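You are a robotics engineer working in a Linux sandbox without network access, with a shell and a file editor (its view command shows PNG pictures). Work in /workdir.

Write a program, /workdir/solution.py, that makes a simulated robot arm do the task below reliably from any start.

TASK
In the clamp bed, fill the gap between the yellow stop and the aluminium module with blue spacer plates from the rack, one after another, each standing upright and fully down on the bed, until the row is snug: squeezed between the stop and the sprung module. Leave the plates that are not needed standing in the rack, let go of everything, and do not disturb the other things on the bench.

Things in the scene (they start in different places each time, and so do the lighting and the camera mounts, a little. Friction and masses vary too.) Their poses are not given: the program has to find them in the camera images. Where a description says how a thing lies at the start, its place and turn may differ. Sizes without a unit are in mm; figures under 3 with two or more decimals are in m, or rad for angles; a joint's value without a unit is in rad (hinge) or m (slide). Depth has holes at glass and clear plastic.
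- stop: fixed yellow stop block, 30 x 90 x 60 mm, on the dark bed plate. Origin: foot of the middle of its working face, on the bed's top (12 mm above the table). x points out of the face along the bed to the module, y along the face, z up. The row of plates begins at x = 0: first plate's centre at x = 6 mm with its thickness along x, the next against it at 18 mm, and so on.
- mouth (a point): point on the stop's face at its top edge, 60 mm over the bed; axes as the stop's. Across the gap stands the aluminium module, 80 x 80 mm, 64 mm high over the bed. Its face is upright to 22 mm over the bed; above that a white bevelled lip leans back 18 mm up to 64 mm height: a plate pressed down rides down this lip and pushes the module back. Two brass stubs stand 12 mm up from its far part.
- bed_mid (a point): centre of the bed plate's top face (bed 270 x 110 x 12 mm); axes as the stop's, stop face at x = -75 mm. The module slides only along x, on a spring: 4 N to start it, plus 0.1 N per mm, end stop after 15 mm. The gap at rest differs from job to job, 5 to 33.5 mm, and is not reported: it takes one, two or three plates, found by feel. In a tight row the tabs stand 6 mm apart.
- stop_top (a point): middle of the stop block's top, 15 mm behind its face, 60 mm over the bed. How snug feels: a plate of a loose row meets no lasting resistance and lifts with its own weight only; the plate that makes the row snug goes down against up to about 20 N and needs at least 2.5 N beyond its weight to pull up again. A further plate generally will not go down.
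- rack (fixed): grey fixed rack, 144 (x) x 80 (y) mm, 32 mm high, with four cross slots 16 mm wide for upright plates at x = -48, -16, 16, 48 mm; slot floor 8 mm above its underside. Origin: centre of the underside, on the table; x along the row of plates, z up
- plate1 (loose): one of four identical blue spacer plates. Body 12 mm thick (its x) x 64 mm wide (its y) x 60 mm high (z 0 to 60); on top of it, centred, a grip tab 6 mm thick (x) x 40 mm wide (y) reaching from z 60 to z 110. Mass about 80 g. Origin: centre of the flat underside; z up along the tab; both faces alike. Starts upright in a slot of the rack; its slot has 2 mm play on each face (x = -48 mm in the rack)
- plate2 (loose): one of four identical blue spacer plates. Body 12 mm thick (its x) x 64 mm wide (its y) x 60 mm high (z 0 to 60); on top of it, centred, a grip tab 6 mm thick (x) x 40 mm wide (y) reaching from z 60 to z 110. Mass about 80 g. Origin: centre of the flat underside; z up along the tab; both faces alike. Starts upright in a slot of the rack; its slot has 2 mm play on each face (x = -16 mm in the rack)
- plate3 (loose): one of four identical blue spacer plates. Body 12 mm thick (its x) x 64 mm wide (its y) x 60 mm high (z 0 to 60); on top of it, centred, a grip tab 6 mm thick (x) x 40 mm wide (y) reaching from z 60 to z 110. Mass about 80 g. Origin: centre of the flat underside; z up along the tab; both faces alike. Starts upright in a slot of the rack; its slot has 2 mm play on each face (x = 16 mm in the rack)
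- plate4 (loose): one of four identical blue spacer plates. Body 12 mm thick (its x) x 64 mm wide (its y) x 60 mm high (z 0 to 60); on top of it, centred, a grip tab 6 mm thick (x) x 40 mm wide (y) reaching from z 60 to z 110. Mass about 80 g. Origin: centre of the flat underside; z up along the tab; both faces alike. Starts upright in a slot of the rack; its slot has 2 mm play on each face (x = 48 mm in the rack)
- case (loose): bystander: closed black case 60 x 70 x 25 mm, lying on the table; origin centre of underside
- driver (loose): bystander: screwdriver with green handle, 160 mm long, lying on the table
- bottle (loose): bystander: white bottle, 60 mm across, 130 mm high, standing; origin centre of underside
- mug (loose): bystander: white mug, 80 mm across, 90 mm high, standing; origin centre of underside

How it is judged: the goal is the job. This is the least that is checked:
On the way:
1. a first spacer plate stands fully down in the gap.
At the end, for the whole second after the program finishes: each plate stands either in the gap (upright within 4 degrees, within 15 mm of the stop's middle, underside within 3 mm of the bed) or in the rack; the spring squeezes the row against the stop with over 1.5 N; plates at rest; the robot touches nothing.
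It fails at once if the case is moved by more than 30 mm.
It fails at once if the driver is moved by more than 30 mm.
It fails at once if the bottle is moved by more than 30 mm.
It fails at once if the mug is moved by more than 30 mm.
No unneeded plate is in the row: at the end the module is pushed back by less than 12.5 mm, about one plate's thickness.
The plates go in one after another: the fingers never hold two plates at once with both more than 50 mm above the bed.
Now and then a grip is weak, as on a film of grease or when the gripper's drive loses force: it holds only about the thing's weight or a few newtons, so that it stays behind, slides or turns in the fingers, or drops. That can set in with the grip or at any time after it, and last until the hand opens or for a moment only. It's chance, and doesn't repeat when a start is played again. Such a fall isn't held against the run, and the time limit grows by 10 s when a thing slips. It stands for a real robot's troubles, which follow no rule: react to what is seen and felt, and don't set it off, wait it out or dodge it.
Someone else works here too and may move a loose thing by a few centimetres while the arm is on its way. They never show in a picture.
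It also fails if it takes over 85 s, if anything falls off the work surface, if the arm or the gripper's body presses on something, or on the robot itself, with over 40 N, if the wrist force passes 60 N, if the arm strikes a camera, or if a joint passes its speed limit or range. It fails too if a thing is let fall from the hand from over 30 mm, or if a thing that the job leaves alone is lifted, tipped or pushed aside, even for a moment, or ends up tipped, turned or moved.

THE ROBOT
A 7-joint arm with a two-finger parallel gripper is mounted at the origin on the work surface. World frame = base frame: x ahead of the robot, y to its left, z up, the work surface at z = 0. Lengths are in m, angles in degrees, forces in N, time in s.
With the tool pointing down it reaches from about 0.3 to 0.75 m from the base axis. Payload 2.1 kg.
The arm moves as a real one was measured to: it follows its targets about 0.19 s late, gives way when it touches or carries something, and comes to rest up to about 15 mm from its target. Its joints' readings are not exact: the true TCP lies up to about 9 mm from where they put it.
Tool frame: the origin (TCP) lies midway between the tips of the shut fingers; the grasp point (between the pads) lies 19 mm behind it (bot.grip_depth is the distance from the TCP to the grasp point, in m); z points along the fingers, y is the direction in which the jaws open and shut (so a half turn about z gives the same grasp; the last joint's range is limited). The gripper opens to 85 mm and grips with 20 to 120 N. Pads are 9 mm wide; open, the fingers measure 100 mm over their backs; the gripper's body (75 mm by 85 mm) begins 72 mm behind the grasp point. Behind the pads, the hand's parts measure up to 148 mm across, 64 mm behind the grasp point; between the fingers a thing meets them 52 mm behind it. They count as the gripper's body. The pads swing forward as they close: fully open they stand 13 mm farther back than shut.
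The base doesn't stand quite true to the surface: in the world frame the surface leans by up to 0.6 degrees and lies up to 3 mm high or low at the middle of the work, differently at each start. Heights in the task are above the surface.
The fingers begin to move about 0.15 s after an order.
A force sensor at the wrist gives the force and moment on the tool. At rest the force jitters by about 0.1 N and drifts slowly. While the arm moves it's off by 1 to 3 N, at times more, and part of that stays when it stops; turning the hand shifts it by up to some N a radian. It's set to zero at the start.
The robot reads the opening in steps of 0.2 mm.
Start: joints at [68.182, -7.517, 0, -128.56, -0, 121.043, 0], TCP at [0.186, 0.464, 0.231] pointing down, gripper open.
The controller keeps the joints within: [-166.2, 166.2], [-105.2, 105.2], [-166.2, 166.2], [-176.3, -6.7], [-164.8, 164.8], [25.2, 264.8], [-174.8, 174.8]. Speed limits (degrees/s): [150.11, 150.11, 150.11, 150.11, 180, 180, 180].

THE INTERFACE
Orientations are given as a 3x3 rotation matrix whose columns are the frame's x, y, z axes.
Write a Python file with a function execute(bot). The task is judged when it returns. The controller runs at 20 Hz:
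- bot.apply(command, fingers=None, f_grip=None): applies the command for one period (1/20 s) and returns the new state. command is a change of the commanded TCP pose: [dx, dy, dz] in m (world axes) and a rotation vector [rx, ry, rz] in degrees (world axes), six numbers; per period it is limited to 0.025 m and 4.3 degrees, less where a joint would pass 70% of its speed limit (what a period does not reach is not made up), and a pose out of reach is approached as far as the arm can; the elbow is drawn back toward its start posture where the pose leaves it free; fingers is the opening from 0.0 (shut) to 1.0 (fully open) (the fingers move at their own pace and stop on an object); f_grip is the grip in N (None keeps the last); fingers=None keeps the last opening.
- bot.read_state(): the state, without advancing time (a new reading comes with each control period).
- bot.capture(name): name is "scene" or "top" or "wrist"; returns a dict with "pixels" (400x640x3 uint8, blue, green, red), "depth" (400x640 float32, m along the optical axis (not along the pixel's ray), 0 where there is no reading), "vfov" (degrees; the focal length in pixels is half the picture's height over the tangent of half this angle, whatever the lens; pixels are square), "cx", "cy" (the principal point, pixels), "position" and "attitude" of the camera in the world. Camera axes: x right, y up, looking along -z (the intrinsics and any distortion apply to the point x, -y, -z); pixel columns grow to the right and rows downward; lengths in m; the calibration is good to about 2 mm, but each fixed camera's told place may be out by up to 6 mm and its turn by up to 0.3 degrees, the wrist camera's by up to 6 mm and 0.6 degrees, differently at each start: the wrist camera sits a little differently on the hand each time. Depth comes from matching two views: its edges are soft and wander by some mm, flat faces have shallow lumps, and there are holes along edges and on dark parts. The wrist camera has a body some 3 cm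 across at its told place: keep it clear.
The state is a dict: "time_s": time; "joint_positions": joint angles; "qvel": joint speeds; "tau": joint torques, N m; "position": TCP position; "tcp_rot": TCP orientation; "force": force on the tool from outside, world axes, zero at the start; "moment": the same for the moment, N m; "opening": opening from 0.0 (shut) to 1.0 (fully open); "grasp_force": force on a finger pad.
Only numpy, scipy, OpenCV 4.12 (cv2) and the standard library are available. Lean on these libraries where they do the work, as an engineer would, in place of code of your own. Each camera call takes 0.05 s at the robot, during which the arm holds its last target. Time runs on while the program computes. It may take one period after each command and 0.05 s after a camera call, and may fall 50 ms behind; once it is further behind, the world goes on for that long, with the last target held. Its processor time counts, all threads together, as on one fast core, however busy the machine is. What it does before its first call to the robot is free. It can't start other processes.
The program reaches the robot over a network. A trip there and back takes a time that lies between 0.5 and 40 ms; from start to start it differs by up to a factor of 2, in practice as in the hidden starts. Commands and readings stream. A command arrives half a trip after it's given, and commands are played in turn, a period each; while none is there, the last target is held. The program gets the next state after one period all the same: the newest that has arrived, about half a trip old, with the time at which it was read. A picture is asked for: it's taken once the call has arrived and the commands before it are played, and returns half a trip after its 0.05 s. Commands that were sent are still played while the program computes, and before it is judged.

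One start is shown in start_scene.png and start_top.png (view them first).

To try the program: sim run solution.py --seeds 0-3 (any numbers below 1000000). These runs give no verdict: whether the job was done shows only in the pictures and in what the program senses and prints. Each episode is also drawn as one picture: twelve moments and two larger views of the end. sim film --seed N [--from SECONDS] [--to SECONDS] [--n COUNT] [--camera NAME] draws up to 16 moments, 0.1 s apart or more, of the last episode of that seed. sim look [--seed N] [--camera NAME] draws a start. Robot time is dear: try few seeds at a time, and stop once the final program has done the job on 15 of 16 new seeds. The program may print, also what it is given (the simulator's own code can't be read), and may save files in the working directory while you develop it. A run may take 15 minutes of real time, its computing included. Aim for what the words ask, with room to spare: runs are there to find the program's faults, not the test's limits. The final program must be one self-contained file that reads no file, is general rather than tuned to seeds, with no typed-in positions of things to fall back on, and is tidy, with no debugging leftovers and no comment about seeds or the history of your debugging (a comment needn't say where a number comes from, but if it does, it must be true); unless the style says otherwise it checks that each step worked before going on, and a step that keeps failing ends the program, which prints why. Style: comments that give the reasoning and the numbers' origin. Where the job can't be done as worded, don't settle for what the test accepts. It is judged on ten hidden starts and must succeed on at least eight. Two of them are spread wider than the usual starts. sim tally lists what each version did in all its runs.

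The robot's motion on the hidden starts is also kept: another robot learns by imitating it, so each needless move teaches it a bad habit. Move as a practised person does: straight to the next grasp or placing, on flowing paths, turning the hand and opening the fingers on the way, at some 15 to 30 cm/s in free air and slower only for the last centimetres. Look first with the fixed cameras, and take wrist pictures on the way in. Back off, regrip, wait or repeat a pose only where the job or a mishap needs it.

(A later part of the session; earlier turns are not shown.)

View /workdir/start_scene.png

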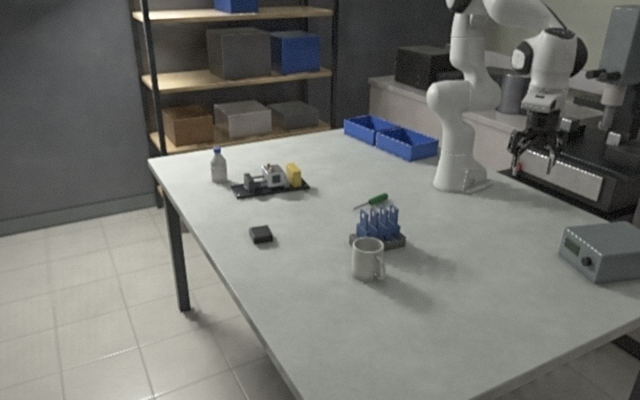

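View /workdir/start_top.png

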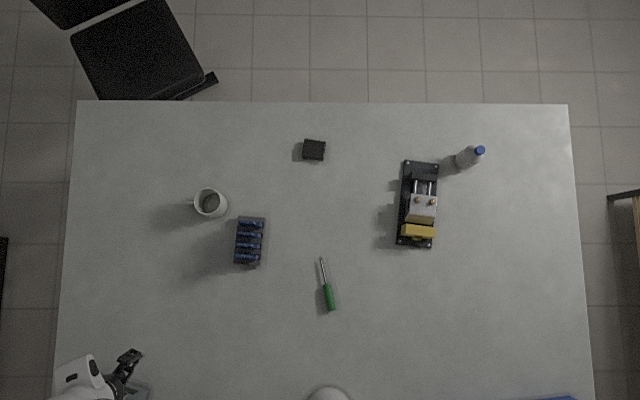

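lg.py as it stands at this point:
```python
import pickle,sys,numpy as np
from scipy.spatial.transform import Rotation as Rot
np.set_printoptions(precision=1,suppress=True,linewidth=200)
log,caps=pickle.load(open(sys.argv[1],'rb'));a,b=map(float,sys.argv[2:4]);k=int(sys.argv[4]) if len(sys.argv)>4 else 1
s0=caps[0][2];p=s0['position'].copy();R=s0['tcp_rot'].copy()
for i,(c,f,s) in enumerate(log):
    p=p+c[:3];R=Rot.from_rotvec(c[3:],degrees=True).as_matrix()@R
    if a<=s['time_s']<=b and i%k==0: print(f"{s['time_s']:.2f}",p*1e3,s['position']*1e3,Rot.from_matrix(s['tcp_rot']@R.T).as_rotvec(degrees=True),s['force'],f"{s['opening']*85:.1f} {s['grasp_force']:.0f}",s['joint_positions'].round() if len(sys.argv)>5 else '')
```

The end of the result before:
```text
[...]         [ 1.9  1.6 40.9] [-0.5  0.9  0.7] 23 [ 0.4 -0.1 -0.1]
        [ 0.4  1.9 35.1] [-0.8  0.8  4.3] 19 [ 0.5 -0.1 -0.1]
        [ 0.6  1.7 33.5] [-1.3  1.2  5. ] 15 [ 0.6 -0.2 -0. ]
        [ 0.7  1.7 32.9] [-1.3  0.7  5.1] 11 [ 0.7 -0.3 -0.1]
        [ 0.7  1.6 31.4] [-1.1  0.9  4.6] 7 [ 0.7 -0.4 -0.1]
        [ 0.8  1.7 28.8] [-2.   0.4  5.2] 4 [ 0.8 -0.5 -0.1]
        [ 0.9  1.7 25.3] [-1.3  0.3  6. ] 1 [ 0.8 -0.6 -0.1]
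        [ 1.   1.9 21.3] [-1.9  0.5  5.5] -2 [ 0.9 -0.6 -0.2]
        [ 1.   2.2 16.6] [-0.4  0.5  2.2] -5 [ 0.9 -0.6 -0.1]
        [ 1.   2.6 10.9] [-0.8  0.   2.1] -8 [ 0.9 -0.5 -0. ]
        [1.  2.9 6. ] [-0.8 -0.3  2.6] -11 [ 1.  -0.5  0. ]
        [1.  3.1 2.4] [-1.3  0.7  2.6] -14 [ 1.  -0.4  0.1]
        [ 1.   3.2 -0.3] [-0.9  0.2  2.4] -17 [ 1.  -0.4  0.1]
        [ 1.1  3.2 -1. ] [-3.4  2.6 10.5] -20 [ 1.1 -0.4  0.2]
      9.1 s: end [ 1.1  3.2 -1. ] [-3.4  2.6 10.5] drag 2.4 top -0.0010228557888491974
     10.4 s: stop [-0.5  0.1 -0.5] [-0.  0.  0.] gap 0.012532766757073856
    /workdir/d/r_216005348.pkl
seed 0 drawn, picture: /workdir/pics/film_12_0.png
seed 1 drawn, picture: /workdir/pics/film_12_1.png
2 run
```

```bash
cd /workdir; cat > mo.py <<'E'
import pickle,sys,cv2,numpy as np
log,caps=pickle.load(open(sys.argv[1],'rb'));t0,t1=(map(float,sys.argv[2:4]) if len(sys.argv)>2 else (0,999));full=len(sys.argv)>4
ims=[]
for n,c,s in caps[2:]:
    if not t0<=s['time_s']<=t1: continue
    im=cv2.convertScaleAbs(c['pixels'],alpha=1.4)
    im=im.copy() if full else cv2.resize(im[140:340,220:460],None,fx=2,fy=2,interpolation=cv2.INTER_CUBIC)
    cv2.putText(im,f"{s['time_s']:.1f}",(5,20),0,.7,(0,0,255),2);ims.append(im)
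k=3 if full else 4
while len(ims)%k: ims.append(ims[0]*0)
cv2.imwrite('a.png',np.vstack([np.hstack(ims[i:i+k]) for i in range(0,len(ims),k)]))
E
python3 mo.py d/r_216060742.pkl 5 99; python3 lg.py d/r_216060742.pkl 24 25.3
```

View /workdir/a.png

```text
24.03 [ 506.5 -199.9   79.4] [ 502.4 -200.4   80.3] [-0.5  1.2 -0.6] [ 4.7 -4.2 -0.7] 61.9 0 
24.08 [ 506.5 -199.9   79.4] [ 502.6 -200.5   78.4] [-0.5  1.2 -0.6] [ 5.3 -4.1 -0.6] 61.9 0 
24.13 [ 506.5 -199.9   79.4] [ 502.7 -200.5   77.4] [-0.5  1.2 -0.6] [ 5.4 -4.1 -0.3] 61.9 0 
24.18 [ 506.5 -199.9   79.4] [ 502.9 -200.4   77.2] [-0.5  1.2 -0.6] [ 5.2 -4.1 -0.1] 57.3 0 
24.23 [ 506.5 -199.9   79.4] [ 503.2 -200.4   77.2] [-0.5  1.1 -0.6] [ 5.6 -4.1  0.1] 49.9 0 
24.28 [ 506.5 -199.9   79.4] [ 503.4 -200.3   77.2] [-0.5  1.1 -0.6] [ 5.4 -3.7  0.2] 42.4 0 
24.33 [ 506.5 -199.9   79.4] [ 504.1 -200.4   77.9] [-0.5  0.9 -0.6] [ 6.2 -5.   1.5] 38.0 70 
24.38 [ 506.5 -199.9   79.4] [ 504.4 -200.4   78.3] [-0.4  0.9 -0.6] [ 5.5 -4.5 -0.1] 38.0 70 
24.43 [ 506.5 -199.9   79.6] [ 504.4 -200.3   78.2] [-0.4  0.9 -0.6] [ 5.4 -4.3 -0.5] 38.0 70 
24.48 [ 506.5 -199.9   80.5] [ 504.4 -200.2   78.1] [-0.4  0.9 -0.6] [ 5.3 -4.4 -0.7] 38.0 71 
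24.53 [ 506.5 -199.9   82.8] [ 504.4 -200.1   78. ] [-0.3  0.9 -0.6] [ 5.3 -4.4 -0.3] 38.0 71 
24.58 [ 506.5 -199.9   87.1] [ 504.4 -200.    78. ] [-0.3  0.9 -0.6] [ 5.4 -4.2 -0.3] 39.0 31 
24.63 [ 506.5 -199.9   93.4] [ 504.4 -199.9   77.9] [-0.3  0.8 -0.6] [ 5.3 -4.1 -0.5] 39.2 25 
24.68 [ 506.5 -199.9  101.6] [ 504.5 -199.9   78. ] [-0.2  0.8 -0.6] [ 5.2 -3.9 -0.8] 39.2 24 
24.73 [ 506.5 -199.9  111.3] [ 504.8 -199.9   78.6] [-0.2  0.8 -0.6] [ 4.6 -4.3 -1.2] 39.2 24 
24.78 [ 506.5 -199.9  121.6] [ 505.7 -200.1   80.5] [-0.2  0.6 -0.6] [ 4.3 -4.3 -1.4] 39.2 24 
24.83 [ 506.5 -199.9  132.2] [ 506.6 -200.1   84.1] [-0.2  0.4 -0.6] [ 5.2 -3.7 -2.4] 39.2 23 
24.94 [ 506.4 -199.8  142.7] [ 508.7 -199.7   98.6] [ 0.1  0.1 -0.6] [ 5.3 -3.4 -1.8] 39.2 23 
24.99 [ 506.3 -199.4  153.3] [ 510.1 -199.5  107.2] [ 0.2 -0.1 -0.5] [ 4.6 -5.5 -0.6] 39.2 22 
25.04 [ 506.3 -197.9  163.9] [ 511.  -199.4  115.9] [ 0.3 -0.3 -0.3] [ 5.6 -4.6 -1.7] 39.2 22 
25.09 [ 506.5 -194.7  174.1] [ 511.4 -199.1  124.9] [ 0.4 -0.5  0. ] [ 5.8 -3.7 -1.4] 39.2 22 
25.14 [ 506.9 -189.4  183.7] [ 511.5 -198.6  134.3] [ 0.5 -0.5  0.6] [ 4.9 -5.5 -0.1] 39.2 22 
25.19 [ 507.6 -181.8  192.3] [ 511.7 -197.7  144.1] [ 0.5 -0.5  1.3] [ 5.3 -5.8 -0.4] 39.2 22 
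25.24 [ 508.6 -172.2  199.6] [ 512.  -195.8  154.3] [ 0.6 -0.6  1.9] [ 6.3 -7.1  0.2] 39.2 22 
25.29 [ 509.7 -161.   205.7] [ 512.4 -192.5  164.5] [ 0.6 -0.6  2.5] [ 5.5 -5.7 -0. ] 39.2 22
```

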